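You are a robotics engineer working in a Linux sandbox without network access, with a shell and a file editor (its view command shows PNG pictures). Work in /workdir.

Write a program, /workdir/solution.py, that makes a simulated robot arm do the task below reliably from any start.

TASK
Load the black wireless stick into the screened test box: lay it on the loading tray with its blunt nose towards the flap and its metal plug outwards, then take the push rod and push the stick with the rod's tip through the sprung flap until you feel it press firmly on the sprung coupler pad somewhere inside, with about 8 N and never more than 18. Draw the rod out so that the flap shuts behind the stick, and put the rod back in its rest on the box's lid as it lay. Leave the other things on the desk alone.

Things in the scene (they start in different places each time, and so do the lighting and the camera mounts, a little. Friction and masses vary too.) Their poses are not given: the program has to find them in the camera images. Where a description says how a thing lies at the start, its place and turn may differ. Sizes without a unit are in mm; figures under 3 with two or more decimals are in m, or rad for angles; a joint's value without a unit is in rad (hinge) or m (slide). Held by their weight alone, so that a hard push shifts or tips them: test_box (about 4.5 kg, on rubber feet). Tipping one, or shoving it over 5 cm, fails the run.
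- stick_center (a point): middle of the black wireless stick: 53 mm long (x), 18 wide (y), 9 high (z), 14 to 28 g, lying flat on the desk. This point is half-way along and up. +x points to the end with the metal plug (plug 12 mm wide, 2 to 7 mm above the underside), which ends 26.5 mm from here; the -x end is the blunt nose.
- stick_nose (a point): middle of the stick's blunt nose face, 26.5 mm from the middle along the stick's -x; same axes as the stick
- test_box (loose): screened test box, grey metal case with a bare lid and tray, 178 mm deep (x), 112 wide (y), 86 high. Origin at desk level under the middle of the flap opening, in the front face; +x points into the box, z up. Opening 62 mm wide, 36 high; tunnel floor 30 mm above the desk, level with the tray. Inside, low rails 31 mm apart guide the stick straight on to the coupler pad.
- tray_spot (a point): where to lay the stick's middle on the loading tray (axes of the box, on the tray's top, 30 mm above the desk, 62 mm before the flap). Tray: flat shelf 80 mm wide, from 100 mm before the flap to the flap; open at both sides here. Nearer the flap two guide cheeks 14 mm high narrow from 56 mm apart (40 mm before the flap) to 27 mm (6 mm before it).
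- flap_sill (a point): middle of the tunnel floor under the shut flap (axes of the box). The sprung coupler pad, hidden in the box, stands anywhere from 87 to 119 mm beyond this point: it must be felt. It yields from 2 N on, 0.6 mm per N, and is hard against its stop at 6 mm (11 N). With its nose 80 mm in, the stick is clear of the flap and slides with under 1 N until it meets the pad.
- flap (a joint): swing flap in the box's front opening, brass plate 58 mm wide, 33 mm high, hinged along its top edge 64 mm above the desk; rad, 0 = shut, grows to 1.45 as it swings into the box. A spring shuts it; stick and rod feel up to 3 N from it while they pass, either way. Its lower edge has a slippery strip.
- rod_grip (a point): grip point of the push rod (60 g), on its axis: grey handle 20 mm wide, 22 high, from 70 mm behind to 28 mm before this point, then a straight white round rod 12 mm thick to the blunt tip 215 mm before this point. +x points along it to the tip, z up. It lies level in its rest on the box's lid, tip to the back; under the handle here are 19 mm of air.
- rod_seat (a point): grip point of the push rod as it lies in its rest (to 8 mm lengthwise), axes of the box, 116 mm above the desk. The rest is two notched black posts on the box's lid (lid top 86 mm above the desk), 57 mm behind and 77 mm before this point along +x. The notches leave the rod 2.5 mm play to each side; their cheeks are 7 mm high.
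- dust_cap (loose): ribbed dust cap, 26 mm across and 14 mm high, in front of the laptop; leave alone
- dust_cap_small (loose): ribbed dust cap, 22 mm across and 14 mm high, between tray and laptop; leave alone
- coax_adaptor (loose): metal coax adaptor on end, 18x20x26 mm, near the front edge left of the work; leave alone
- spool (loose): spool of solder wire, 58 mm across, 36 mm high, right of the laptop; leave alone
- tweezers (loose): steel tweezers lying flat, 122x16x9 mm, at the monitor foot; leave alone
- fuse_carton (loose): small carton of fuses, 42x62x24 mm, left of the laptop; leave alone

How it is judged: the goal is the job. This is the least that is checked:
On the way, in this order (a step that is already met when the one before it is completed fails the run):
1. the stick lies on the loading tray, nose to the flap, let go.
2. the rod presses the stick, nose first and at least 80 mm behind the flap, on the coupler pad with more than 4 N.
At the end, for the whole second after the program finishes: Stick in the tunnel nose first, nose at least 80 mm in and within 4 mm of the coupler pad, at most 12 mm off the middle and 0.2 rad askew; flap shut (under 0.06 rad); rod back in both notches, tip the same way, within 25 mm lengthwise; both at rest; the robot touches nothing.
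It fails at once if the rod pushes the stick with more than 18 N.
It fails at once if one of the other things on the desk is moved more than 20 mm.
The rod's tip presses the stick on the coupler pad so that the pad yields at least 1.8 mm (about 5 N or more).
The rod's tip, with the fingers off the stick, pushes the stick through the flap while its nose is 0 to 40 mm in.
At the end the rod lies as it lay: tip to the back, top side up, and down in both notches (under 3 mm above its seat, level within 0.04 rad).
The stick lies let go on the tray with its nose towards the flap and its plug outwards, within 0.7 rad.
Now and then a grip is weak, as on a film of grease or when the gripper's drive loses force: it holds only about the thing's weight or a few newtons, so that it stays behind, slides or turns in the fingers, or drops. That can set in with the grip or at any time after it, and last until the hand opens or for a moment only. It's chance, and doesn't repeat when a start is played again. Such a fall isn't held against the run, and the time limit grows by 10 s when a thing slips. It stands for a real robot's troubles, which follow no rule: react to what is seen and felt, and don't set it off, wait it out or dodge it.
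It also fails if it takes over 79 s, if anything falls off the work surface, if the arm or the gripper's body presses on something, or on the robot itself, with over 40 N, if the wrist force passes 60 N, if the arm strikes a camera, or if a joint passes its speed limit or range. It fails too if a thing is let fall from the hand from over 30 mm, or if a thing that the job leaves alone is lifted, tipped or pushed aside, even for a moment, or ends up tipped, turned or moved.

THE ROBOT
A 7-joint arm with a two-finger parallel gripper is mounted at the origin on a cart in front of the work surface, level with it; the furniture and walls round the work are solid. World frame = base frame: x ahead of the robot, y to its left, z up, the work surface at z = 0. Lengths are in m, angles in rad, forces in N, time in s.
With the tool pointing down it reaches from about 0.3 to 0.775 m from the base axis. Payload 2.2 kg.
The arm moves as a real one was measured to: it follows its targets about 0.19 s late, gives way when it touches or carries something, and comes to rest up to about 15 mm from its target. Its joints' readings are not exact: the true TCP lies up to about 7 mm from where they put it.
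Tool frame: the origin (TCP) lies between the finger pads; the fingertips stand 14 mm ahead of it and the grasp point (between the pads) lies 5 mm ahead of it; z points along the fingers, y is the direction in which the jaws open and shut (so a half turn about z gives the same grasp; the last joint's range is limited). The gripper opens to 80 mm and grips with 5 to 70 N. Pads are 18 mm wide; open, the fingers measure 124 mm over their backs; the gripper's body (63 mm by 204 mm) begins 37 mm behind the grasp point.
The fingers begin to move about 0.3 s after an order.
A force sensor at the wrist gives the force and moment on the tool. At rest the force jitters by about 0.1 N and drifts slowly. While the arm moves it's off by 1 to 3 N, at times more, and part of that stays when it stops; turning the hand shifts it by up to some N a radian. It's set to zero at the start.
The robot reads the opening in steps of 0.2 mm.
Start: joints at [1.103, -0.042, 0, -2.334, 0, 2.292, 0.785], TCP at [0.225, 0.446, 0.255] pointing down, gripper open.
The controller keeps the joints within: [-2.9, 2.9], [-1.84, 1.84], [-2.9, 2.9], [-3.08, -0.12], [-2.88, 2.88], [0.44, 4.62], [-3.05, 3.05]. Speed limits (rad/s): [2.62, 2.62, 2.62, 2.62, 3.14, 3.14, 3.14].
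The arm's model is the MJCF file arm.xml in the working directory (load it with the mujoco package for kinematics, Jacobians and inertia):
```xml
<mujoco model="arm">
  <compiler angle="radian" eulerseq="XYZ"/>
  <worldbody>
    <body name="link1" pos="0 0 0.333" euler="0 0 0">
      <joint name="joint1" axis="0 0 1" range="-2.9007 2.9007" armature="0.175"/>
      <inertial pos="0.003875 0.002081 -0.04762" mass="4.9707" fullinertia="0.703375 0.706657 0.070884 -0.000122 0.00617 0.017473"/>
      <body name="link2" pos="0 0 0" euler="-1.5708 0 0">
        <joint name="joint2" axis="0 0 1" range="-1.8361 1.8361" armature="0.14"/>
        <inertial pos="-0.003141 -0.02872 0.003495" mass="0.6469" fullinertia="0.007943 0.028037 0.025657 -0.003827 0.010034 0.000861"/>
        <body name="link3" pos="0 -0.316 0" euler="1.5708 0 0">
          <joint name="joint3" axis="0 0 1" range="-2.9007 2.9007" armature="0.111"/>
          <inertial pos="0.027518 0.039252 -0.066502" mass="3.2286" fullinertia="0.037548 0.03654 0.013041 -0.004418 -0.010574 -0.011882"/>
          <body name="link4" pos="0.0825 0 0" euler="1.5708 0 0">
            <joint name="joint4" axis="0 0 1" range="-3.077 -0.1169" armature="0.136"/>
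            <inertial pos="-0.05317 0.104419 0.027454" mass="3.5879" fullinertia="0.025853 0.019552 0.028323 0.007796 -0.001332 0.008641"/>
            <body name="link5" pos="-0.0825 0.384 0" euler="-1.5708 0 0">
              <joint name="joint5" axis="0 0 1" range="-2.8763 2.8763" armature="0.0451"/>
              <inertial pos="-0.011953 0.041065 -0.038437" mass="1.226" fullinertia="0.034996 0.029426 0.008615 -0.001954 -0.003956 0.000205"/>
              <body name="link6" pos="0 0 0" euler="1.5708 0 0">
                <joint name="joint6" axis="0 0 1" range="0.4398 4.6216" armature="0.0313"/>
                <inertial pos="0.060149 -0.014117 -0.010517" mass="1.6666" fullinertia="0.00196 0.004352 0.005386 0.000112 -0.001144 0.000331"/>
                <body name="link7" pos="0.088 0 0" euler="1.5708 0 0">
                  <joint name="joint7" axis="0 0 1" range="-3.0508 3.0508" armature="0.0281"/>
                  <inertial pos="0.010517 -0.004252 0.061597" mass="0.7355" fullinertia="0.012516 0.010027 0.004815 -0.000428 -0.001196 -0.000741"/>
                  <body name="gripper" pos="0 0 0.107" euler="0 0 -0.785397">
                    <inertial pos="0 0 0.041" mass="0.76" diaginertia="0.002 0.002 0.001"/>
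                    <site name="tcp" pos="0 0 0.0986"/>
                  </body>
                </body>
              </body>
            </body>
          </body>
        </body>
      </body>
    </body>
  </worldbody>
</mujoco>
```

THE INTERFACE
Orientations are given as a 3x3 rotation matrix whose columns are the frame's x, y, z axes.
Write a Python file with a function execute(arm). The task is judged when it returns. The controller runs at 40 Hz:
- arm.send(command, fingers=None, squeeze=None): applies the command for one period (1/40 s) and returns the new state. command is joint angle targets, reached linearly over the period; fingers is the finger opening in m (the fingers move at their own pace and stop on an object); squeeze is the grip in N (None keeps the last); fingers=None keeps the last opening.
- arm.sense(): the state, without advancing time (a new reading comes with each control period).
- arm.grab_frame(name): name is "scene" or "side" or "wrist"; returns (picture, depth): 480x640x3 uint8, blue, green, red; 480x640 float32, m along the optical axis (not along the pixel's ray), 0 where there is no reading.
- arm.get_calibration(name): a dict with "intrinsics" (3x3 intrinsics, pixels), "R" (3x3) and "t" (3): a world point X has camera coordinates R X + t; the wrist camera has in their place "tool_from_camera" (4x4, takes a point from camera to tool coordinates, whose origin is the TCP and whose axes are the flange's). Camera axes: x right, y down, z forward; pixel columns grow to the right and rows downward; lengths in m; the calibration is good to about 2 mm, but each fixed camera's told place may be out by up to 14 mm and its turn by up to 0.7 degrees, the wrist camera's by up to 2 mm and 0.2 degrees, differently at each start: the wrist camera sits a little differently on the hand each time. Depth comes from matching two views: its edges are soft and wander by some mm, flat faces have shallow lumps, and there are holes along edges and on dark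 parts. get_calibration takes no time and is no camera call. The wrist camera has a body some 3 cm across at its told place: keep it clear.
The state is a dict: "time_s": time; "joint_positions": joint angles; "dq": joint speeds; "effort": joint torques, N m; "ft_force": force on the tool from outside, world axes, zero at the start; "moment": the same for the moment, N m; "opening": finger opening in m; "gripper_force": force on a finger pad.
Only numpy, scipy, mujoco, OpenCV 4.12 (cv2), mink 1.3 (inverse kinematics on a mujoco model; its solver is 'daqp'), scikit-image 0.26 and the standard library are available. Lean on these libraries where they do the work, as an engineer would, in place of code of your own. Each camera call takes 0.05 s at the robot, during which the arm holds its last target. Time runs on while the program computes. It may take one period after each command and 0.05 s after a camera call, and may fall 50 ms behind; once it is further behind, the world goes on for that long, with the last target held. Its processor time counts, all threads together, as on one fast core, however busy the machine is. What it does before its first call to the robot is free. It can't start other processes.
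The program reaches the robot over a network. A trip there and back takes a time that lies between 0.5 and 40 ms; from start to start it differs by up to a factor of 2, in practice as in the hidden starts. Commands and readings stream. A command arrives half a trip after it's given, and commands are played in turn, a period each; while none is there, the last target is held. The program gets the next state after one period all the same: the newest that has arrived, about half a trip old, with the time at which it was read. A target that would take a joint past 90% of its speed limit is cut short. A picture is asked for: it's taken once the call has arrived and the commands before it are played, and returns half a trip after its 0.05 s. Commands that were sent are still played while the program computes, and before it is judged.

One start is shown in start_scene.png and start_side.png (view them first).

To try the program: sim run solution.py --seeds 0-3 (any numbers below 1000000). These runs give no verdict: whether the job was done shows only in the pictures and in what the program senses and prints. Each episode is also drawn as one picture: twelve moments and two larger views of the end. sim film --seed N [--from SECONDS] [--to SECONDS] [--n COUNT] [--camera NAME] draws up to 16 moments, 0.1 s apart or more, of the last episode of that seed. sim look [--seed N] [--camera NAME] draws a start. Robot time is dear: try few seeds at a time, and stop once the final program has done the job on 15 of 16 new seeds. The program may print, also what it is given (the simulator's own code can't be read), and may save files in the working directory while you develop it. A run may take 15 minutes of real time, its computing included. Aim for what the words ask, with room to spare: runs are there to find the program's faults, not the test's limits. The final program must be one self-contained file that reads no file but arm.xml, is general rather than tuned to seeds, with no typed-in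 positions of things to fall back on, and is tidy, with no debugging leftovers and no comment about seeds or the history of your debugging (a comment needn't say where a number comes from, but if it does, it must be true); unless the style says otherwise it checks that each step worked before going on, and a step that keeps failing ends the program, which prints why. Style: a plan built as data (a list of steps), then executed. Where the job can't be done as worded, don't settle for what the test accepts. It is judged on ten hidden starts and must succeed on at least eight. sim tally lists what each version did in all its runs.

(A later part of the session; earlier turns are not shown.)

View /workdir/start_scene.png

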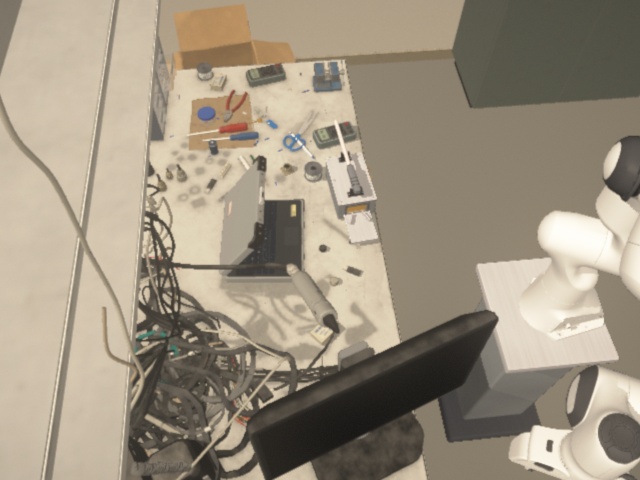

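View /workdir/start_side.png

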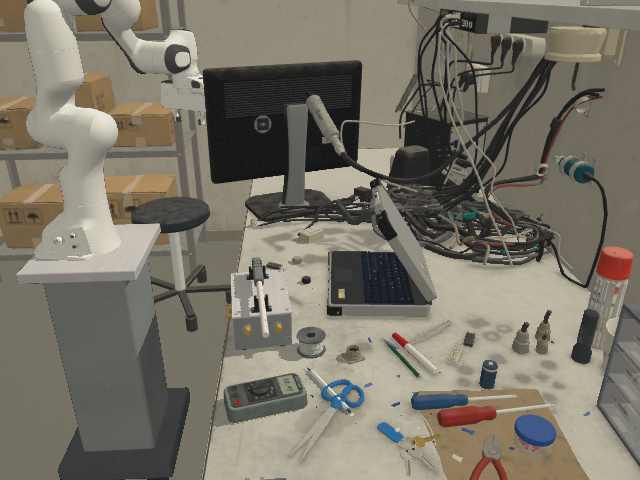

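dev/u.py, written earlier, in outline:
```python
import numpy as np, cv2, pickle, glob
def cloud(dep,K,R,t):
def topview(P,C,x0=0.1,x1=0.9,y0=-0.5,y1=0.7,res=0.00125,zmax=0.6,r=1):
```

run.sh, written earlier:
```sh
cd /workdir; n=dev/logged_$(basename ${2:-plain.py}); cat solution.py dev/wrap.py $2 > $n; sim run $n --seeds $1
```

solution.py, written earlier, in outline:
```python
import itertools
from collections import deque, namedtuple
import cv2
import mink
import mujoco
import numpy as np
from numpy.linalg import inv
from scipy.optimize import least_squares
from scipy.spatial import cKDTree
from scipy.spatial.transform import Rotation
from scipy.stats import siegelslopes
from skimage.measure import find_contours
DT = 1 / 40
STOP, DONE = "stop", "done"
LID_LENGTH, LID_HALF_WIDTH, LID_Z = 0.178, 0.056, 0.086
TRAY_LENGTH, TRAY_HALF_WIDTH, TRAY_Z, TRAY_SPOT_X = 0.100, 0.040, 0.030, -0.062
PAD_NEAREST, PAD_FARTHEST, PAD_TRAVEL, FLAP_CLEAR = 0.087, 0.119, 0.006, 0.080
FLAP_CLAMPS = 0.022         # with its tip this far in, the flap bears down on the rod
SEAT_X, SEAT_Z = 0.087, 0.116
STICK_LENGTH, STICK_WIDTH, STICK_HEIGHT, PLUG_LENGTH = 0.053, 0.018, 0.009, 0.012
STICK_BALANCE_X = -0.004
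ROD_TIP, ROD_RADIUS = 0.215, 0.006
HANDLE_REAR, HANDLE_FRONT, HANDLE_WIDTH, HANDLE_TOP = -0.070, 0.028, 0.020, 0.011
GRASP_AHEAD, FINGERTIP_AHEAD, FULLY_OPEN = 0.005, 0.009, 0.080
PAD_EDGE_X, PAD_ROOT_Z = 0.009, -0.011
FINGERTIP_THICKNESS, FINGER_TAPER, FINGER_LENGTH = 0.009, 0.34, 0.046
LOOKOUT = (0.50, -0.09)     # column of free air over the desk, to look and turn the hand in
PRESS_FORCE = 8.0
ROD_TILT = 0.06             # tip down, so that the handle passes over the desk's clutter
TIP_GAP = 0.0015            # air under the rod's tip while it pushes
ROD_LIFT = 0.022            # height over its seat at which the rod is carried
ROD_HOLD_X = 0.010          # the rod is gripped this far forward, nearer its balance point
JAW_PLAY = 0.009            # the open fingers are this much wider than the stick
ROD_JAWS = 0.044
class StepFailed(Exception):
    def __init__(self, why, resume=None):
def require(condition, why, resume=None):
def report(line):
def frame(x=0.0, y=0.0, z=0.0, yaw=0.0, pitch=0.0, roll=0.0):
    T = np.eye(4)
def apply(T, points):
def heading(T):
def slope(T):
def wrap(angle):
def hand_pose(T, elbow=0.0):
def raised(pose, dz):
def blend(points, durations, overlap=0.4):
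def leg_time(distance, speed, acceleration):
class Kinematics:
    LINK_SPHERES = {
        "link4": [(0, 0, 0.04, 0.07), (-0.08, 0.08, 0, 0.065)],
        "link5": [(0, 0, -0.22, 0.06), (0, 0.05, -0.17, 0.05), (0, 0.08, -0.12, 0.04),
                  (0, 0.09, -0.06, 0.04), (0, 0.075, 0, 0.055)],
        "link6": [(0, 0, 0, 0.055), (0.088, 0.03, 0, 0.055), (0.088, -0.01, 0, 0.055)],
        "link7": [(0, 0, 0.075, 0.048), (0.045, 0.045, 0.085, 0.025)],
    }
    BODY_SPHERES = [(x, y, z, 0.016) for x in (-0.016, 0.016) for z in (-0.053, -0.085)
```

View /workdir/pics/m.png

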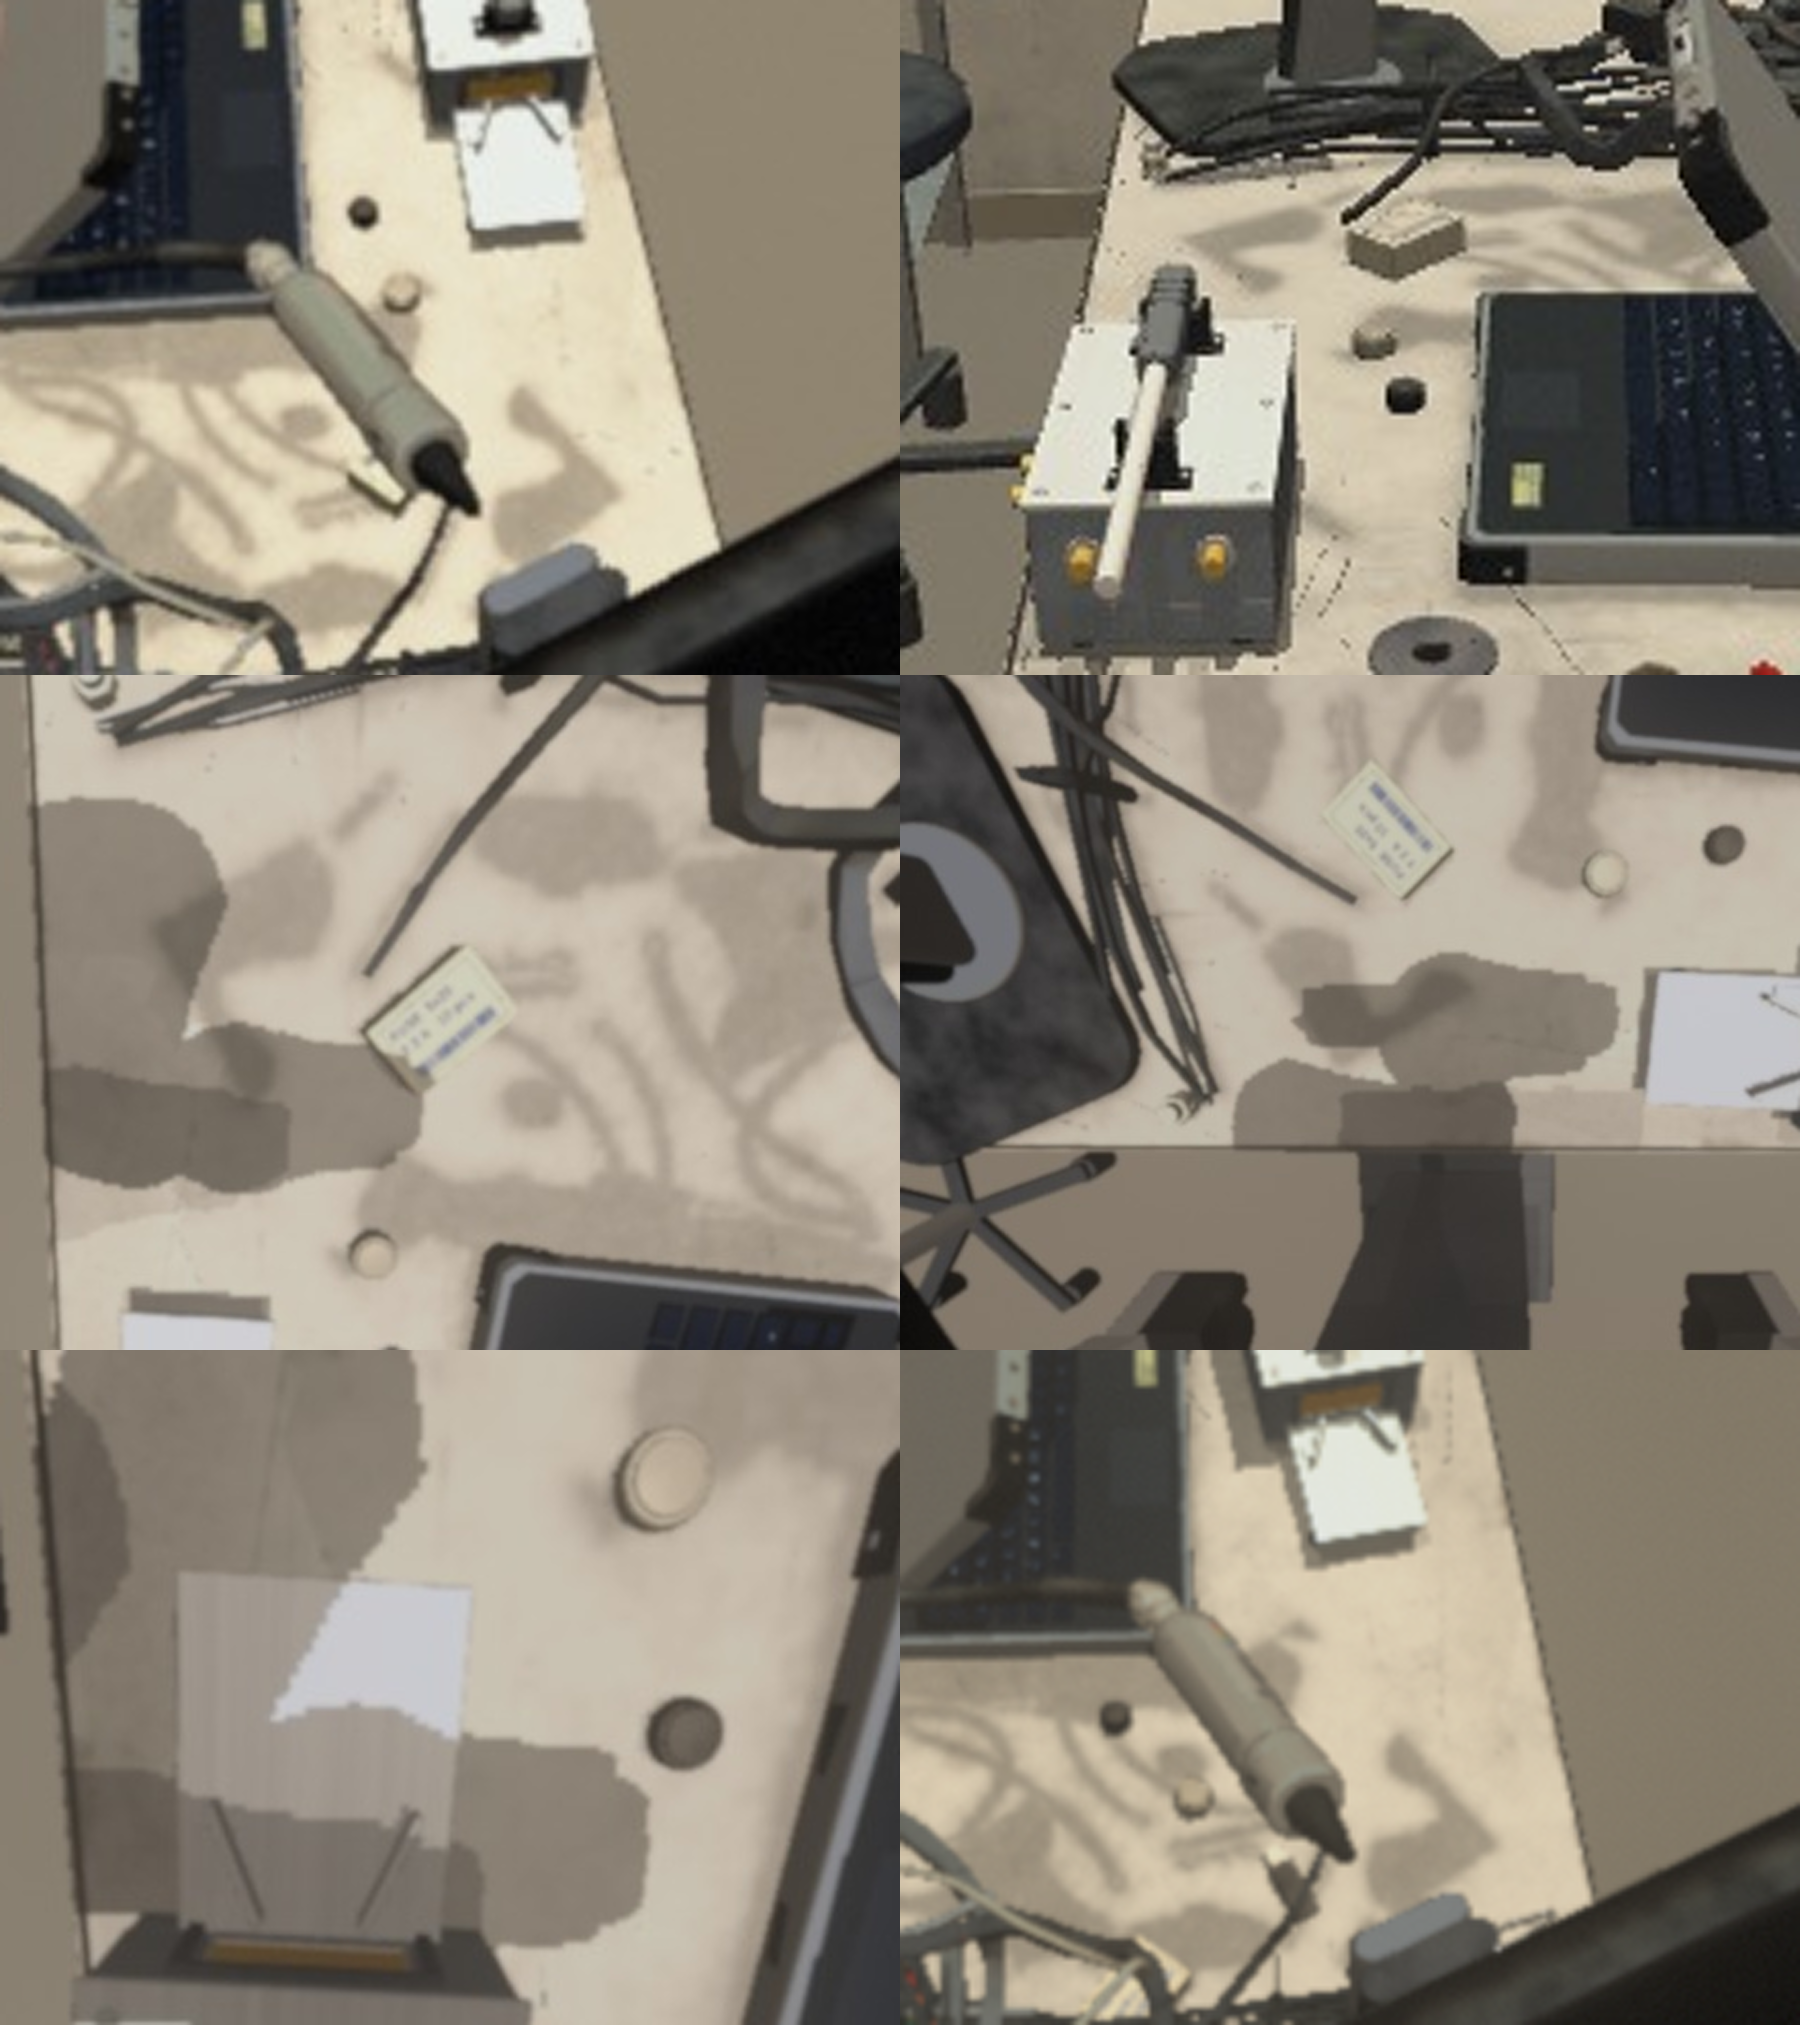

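```bash
cd /workdir/dev; cat > t4.py <<'E'
import sys,os,time;os.chdir('/workdir');sys.path.insert(0,'/workdir')
from u import *
from solution import *
out=[]
for fn,idx in (('data/r_21551_2952.pkl',(4,5)),('data/r_20359_2312.pkl',(5,6)),('data/r_20308_2315.pkl',(5,7))):
  d=pickle.load(open(fn,'rb'));kin=Kinematics([.079,.007,-.085]);un=d['unk'];box=frame(*un[13:15],0,un[15]);row=[]
  for i in idx:
    n,f,s,u,m=d['fr'][i];kin.offsets=un[:7];im=cv2.imdecode(f[0],1)
    v=View(im,f[1].astype('f4')/2e4,d['cal']['wrist']['intrinsics'],kin.hand(s['joint_positions'])@m);v.level(.015)
    P=apply(inv(box),v.points(v.beyond_hand()));P=P[abs(P[:,1])<0.03];o=np.full((200,640,3),255,'u1')
    for p in P[(P[:,0]>-.16)&(P[:,0]<0)]:cv2.circle(o,(int((p[0]+.16)*4000),int(190-p[2]*4000)),0,(0,0,0))
    h=cv2.applyColorMap(np.clip(np.nan_to_num(v.heights())/0.04*255,0,255).astype('u1'),cv2.COLORMAP_TURBO)
    row.append(np.vstack([o,h if '2952' in fn else im]))
  out.append(np.hstack(row))
cv2.imwrite('pics/m.png',np.vstack(out))
d=pickle.load(open('data/r_21551_2952.pkl','rb'));I=[cv2.imdecode(f[1][0],1) for f in d['fr']]
cv2.imwrite('pics/m2.png',np.hstack([cv2.resize(I[1][40:480,130:450],None,fx=2.5,fy=2.5,interpolation=2),cv2.resize(I[2][40:480,190:640],None,fx=2.5,fy=2.5,interpolation=2)]))
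E
python t4.py
```

View /workdir/pics/m.png

View /workdir/pics/m2.png

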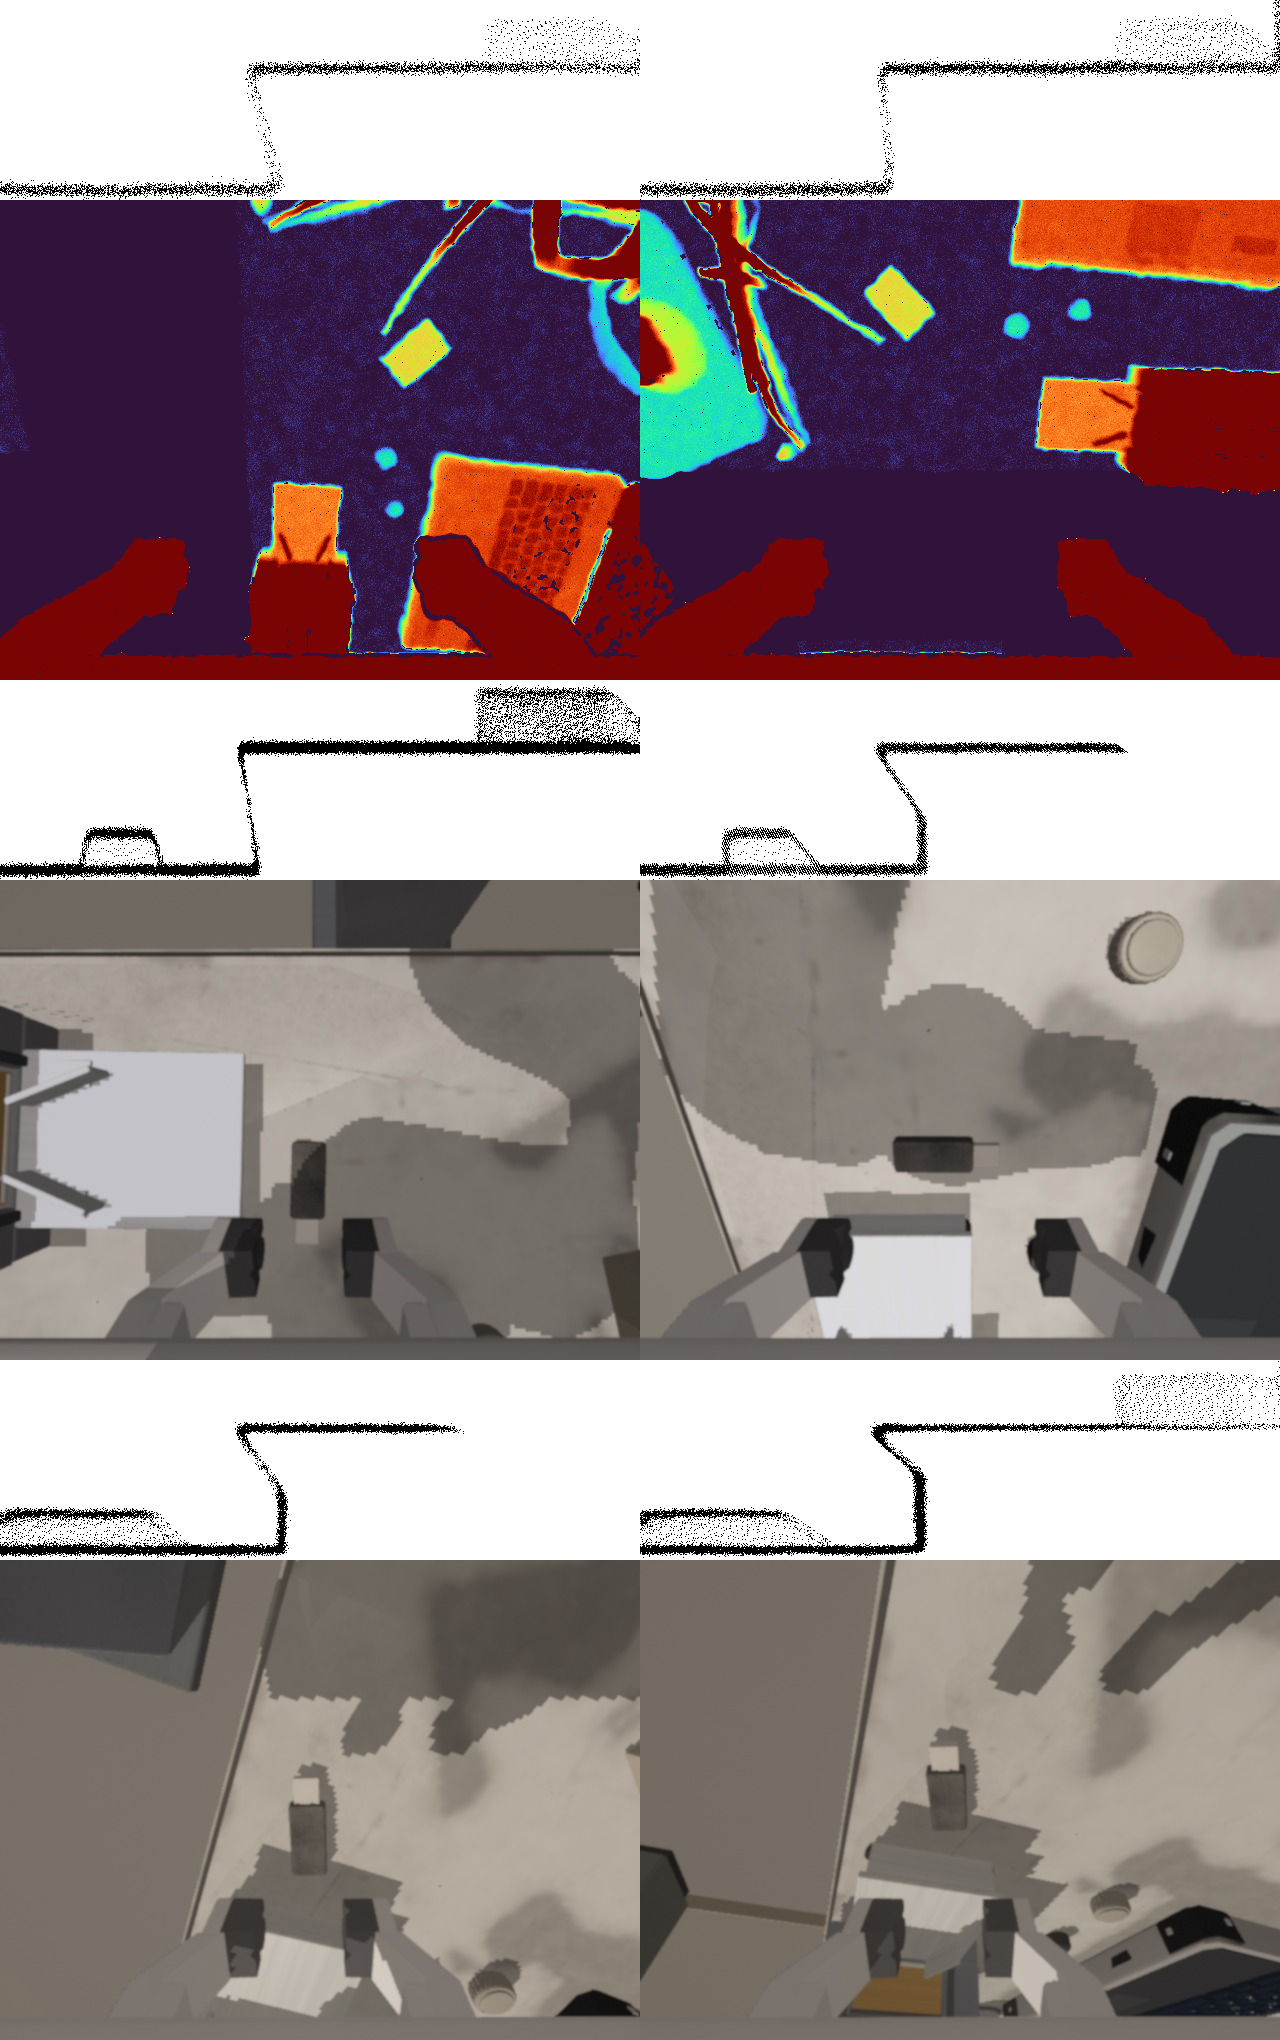

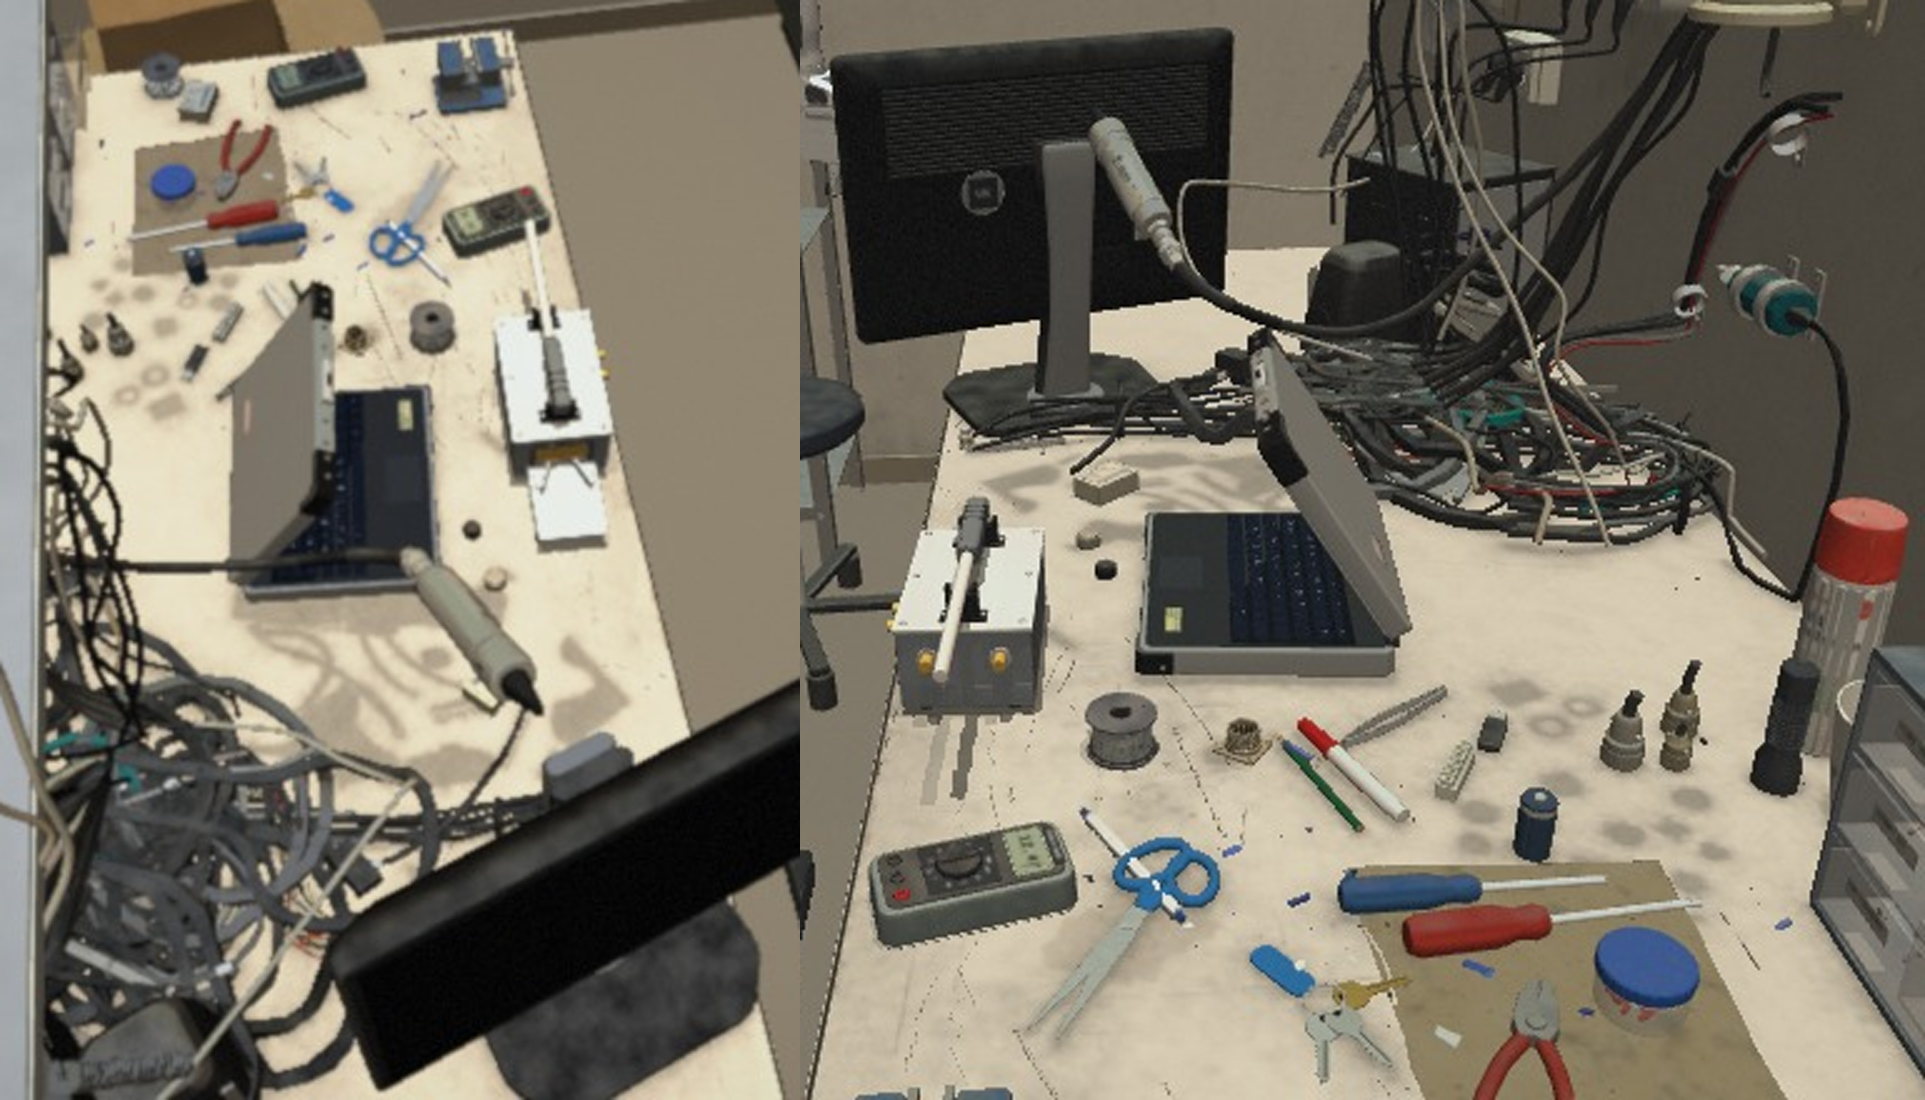

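```bash
cd /workdir; cat > dev/f_peek.py <<'E'
def _peek(self):
    p=apply(self.box,[-0.05,0,0]);g=np.r_[p[0]-0.085,p[1]+0.01,0.075,np.pi*0.86,0.7,np.pi,0];q=self.kin.solve(g);print(q,self.kin.reaches(g,q),self.clearance(q))
    self.robot.fingers=0.08;self.robot.move(raised(g,0.16),g);self.robot.settle();self.hand_view()
    return DONE
PLAN=[p._replace(action=_peek) if p.name=='find the stick' else p for p in PLAN]
E
bash dev/run.sh 1011 dev/f_peek.py; cd dev; python - <<'E'
from u import *
d=pickle.load(open(sorted(glob.glob('../data/r_*'))[-1],'rb'));cv2.imwrite('../pics/m.png',cv2.resize(cv2.imdecode(d['fr'][-1][1][0],1),None,fx=2,fy=2))
E
```

View /workdir/pics/m.png

```text
seed 1011: ran (8.42 s, 0.17 s of it while the program computed)
  peaks (forces smoothed over 0.04 s; joint_speed as a share of its limit): {'wrist_N': 2.77, 'joint_speed': 0.72}
  printed:
      0.0 s  map the desk
      0.0 s  fly to the box
      3.7 s  measure the box
             rod -2.4 mm along, -0.3 mm across and 0.5 mm above its seat
      4.2 s  find the stick
    [-5.37178719e-01  4.99071581e-01  3.22170979e-12 -2.76303318e+00
     -9.44510932e-02  3.96397401e+00 -2.37404532e+00] True 0.06569152796116404
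    The stick is loaded and the rod is back in its rest.
    /workdir/data/r_21704_3077.pkl [0.0, 1.6, 3.2, -1.0, 13.0, 0.1, -0.1, -0.0, -0.0, 0.0, -0.6, 0.9, -0.0, 488.0, -279.3, -1627.8]
seed 1011 drawn, picture: /workdir/pics/film_42_1011.png
1 run
```

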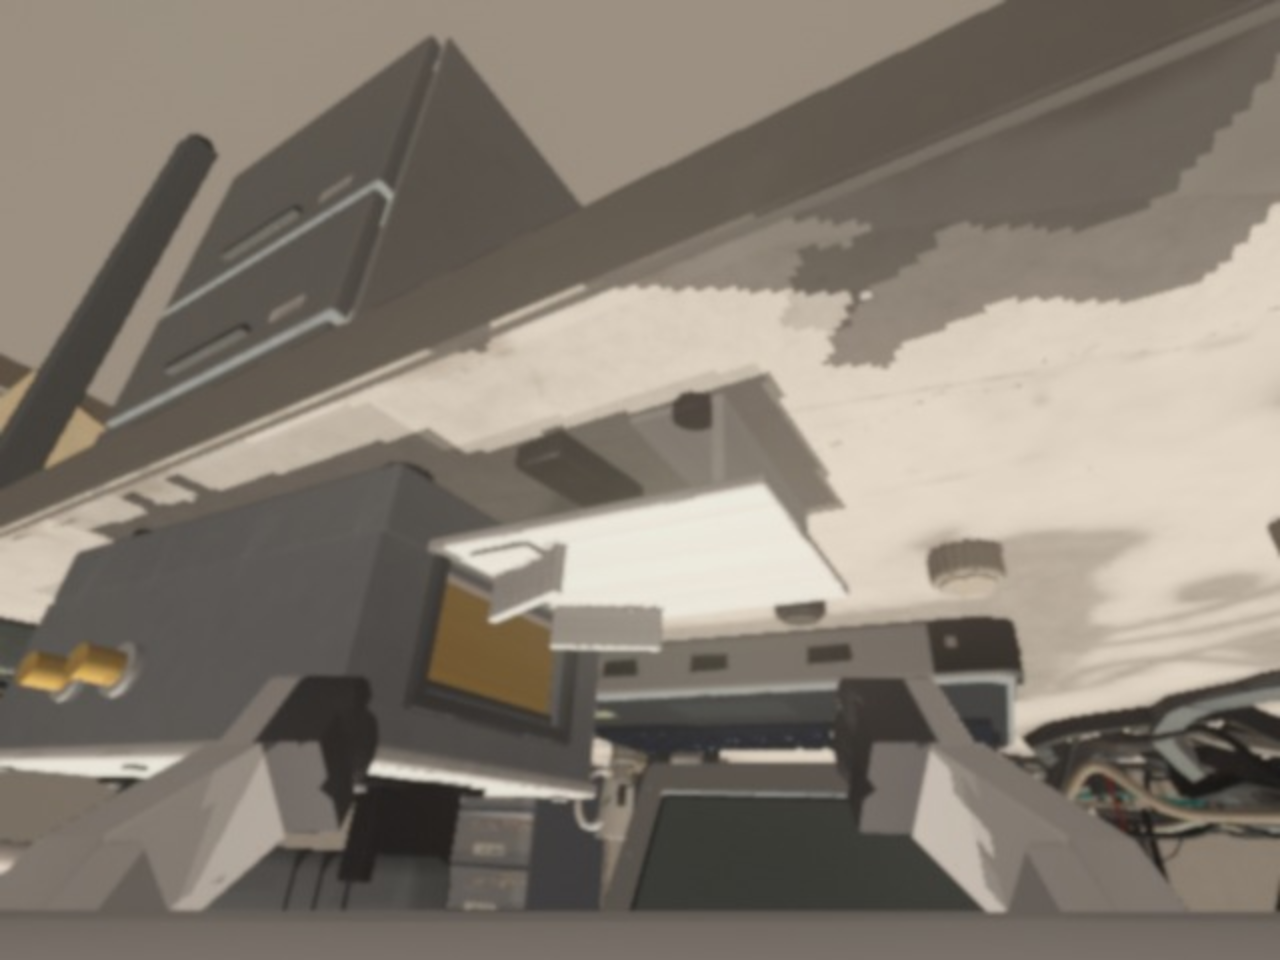

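```bash
cd /workdir && md5sum solution.py && wc -l solution.py && sim tally 2>&1 | tail -60; ls pics | tail -60
```

View /workdir/pics/part_2_1003.png

```text
4fd44e367a051b87c5326a1d63c1a61b  solution.py
1378 solution.py
versions 1-5: 12 runs
version 6, dev/logged_f_cheek.py: 1 runs, on seeds 38; peak wrist force 11 N, highest fall 0 mm, largest shift of a thing to be left alone 0 mm
version 7, dev/logged_f_c.py: 1 runs, on seeds 37; peak wrist force 11 N, highest fall 18 mm, largest shift of a thing to be left alone 0 mm
version 8, dev/logged_f_b.py: 1 runs, on seeds 21; peak wrist force 11 N, highest fall 80 mm, largest shift of a thing to be left alone 0 mm
version 9, dev/logged_plain.py: 3 runs, on seeds 17,20,44; peak wrist force 12 N, highest fall 0 mm, largest shift of a thing to be left alone 0 mm
version 10, dev/logged_f_a.py: 1 runs, on seeds 12; peak wrist force 11 N, highest fall 0 mm, largest shift of a thing to be left alone 0 mm
version 11, dev/logged_f_a.py: 1 runs, on seeds 28; peak wrist force 11 N, highest fall 31 mm, largest shift of a thing to be left alone 0 mm
version 12, dev/logged_f_d.py: 1 runs, on seeds 33; peak wrist force 11 N, highest fall 7 mm, largest shift of a thing to be left alone 0 mm
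version 13, dev/logged_f_b.py: 1 runs, on seeds 19; peak wrist force 12 N, highest fall 0 mm, largest shift of a thing to be left alone 0 mm
version 14, dev/logged_f_c.py: 1 runs, on seeds 30; peak wrist force 11 N, highest fall 0 mm, largest shift of a thing to be left alone 0 mm
version 15, solution.py as it stands: 16 runs, on seeds 1000-1015; peak wrist force 11 N, highest fall 0 mm, largest shift of a thing to be left alone 0 mm
version 16, dev/logged_plain.py: 2 runs, on seeds 1011-1012; peak wrist force 11 N, highest fall 0 mm, largest shift of a thing to be left alone 0 mm
version 17, dev/logged_f_peek.py: 1 runs, on seeds 1011; peak wrist force 3 N, highest fall 0 mm, largest shift of a thing to be left alone 0 mm
look_10.png
look_11.png
look_12.png
look_13.png
look_14.png
look_15.png
look_16.png
look_17.png
look_18.png
look_19.png
look_2.png
look_20.png
look_21.png
look_22.png
look_23.png
look_24.png
look_25.png
look_26.png
look_27.png
look_28.png
look_29.png
look_3.png
look_30.png
look_31.png
look_32.png
look_33.png
look_34.png
look_35.png
look_36.png
look_37.png
look_38.png
look_39.png
look_4.png
look_40.png
look_41.png
look_42.png
look_43.png
look_44.png
look_45.png
look_46.png
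look_47.png
look_5.png
look_6.png
look_7.png
look_8.png
look_9.png
m.png
m2.png
part_0_4.png
part_1_34.png
part_2_1003.png
pl.png
pl2.png
top.png
top0.png
top1.png
top2.png
top3.png
w0.png
w1.png
```

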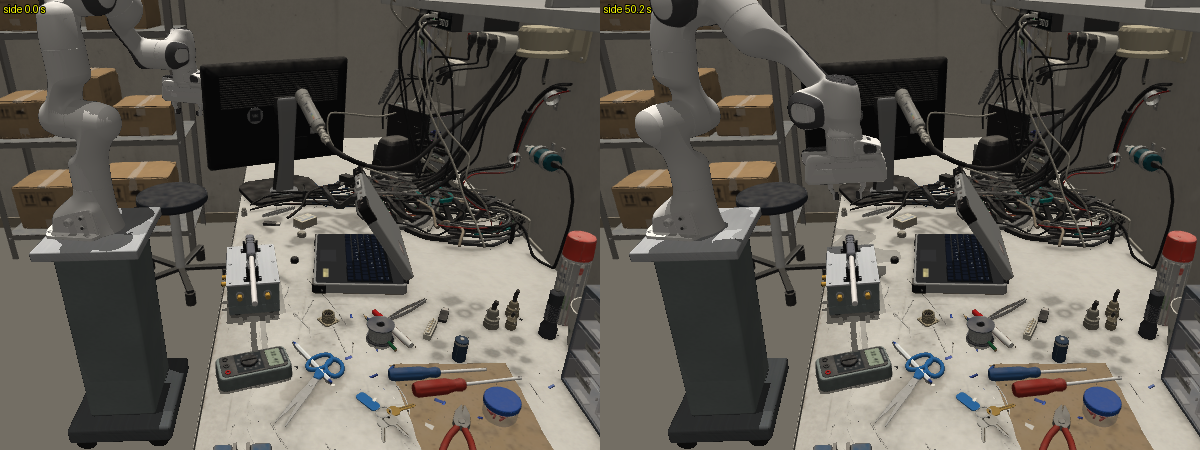

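```bash
cd /workdir && ls pics | grep film_3 ; grep -nE "seed|debug|TODO|open\(|np\.save|imwrite|^import|^from" solution.py; sed -n '/^PLAN/,$p' solution.py; sim tally --help 2>&1 | head
```

View /workdir/pics/film_39_1012.png

View /workdir/pics/film_39_1014.png

```text
film_31_1000.png
film_31_1001.png
film_31_1002.png
film_31_1003.png
film_31_1004.png
film_31_1005.png
film_31_1006.png
film_31_1007.png
film_39_1008.png
film_39_1009.png
film_39_1010.png
film_39_1011.png
film_39_1012.png
film_39_1013.png
film_39_1014.png
film_39_1015.png
6:import itertools
7:from collections import deque, namedtuple
9:import cv2
10:import mink
11:import mujoco
12:import numpy as np
13:from numpy.linalg import inv
14:from scipy.optimize import least_squares
15:from scipy.spatial import cKDTree
16:from scipy.spatial.transform import Rotation
17:from scipy.stats import siegelslopes
18:from skimage.measure import find_contours
150:    def solve(self, pose, seed=None):
152:        if seed is None:
155:            seed = np.array([azimuth - pose[6], 0.3, pose[6], -2.0, 0, 2.3, last])
160:        self.configuration.update(seed + self.offsets)
PLAN = [
    Step("map the desk", Job.map_desk, "fly to the box", "map the desk", 3),
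    Step("fly to the box", Job.fly_to_box, "measure the box", STOP, 1),
    Step("measure the box", Job.measure_box, "find the stick", "measure the box", 3),
    Step("find the stick", Job.search_stick, "pick up the stick", "find the stick", 2),
    Step("pick up the stick", Job.pick_stick, "lay the stick down", "find the stick", 5),
    Step("lay the stick down", Job.lay_stick, "check the tray", "find the stick", 3),
    Step("check the tray", Job.check_stick_on_tray, "take the rod", "find the stick", 3),
    Step("take the rod", Job.take_rod, "carry the rod to the tray", "reseat the rod", 4),
    Step("carry the rod to the tray", Job.carry_rod_to_tray, "line the rod up", "put the rod back", 3),
    Step("line the rod up", Job.line_up_rod, "push the stick in", "draw the rod out", 3),
    Step("push the stick in", Job.push_stick, "draw the rod out", "draw the rod out", 3),
    Step("draw the rod out", Job.draw_rod_out, "put the rod back", "draw the rod out", 4),
    Step("put the rod back", Job.return_rod, "let go of the rod", "put the rod back", 3),
    Step("let go of the rod", Job.let_go_of_rod, "check the box", "let go of the rod", 4),
    Step("check the box", Job.check_box, DONE, "check the tray", 2),
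    # Only if the stick lies too close to something:
    Step("move the stick into the open", Job.free_stick, "pick up the stick", "find the stick", 3),
    # Only after the rod has slipped or fallen:
    Step("reseat the rod", Job.reseat_rod, "take the rod", "put the rod back", 3),
    Step("lower the hand", Job.lower_hand, "let go of the rod", STOP, 1),
    Step("set the rod down", Job.set_rod_down, "pick up the stray rod", STOP, 1),
    Step("find the stray rod", Job.search_rod, "pick up the stray rod", "find the stray rod", 2),
    Step("pick up the stray rod", Job.pick_stray_rod, "draw the rod out", "find the stray rod", 3),
]


def execute(arm):
    job = Job(arm)
    steps = {step.name: step for step in PLAN}
    failures = dict.fromkeys(steps, 0)
    name = PLAN[0].name
    while name != DONE:
        step = steps[name]
        print(f"{job.robot.state['time_s']:5.1f} s  {name}")
        try:
            job.robot.brake()
            name = step.action(job) or step.then
        except StepFailed as failure:
            failures[name] += 1
            resume = failure.resume or step.resume
            if resume == STOP or failures[name] >= step.tries:
                print(f"Giving up at '{name}': {failure}.")
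                return
            report(f"failed: {failure}")
            name = resume
    print("The stick is loaded and the rod is back in its rest.")
usage: sim tally [-h] [program]

positional arguments:
  program

options:
  -h, --help  show this help message and exit
```

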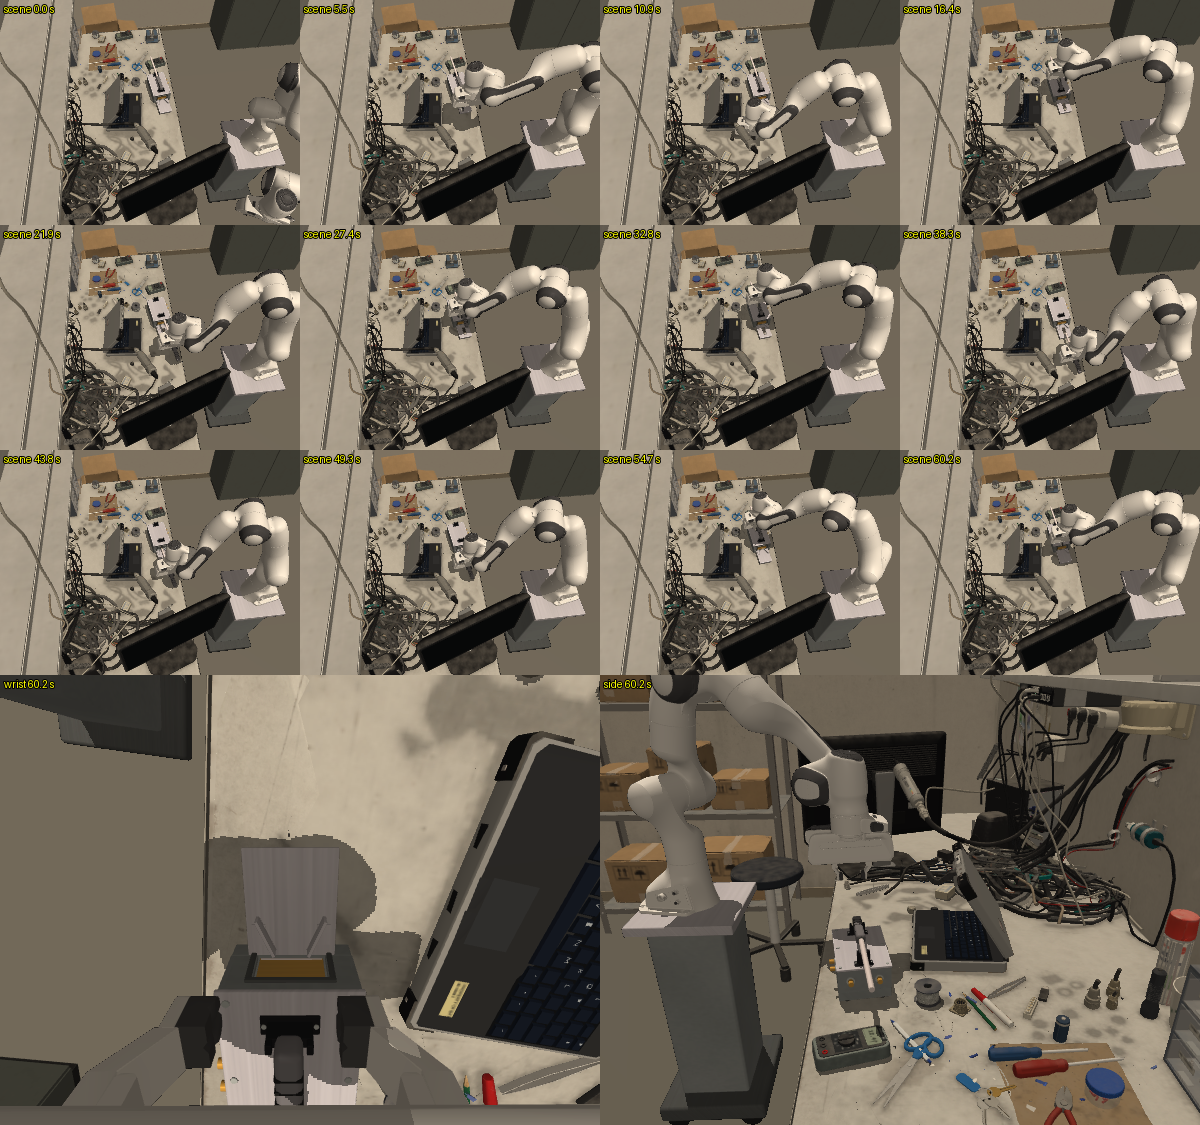

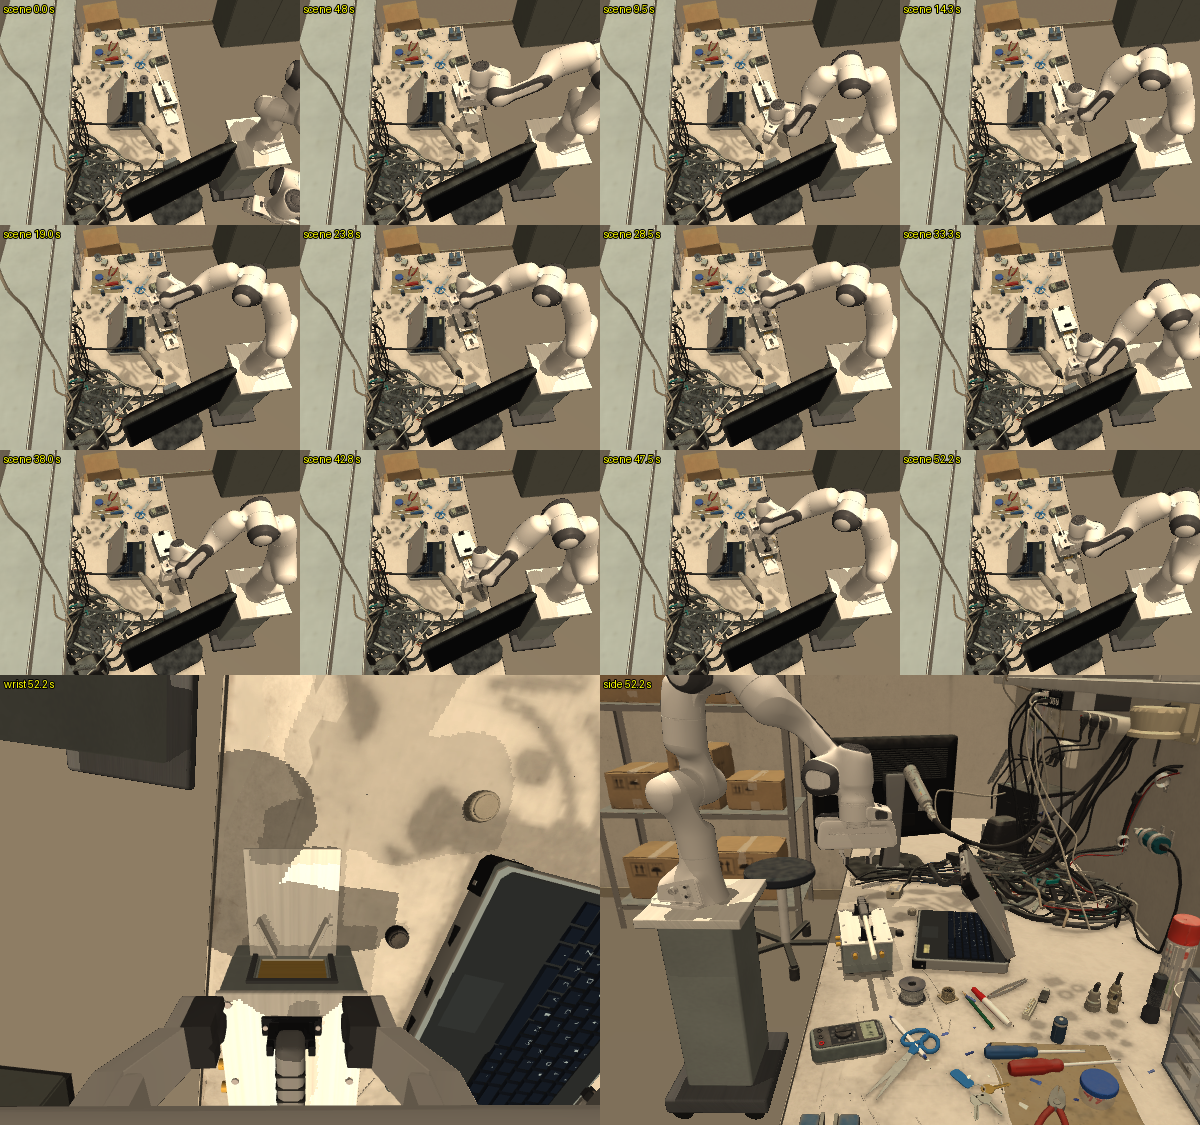

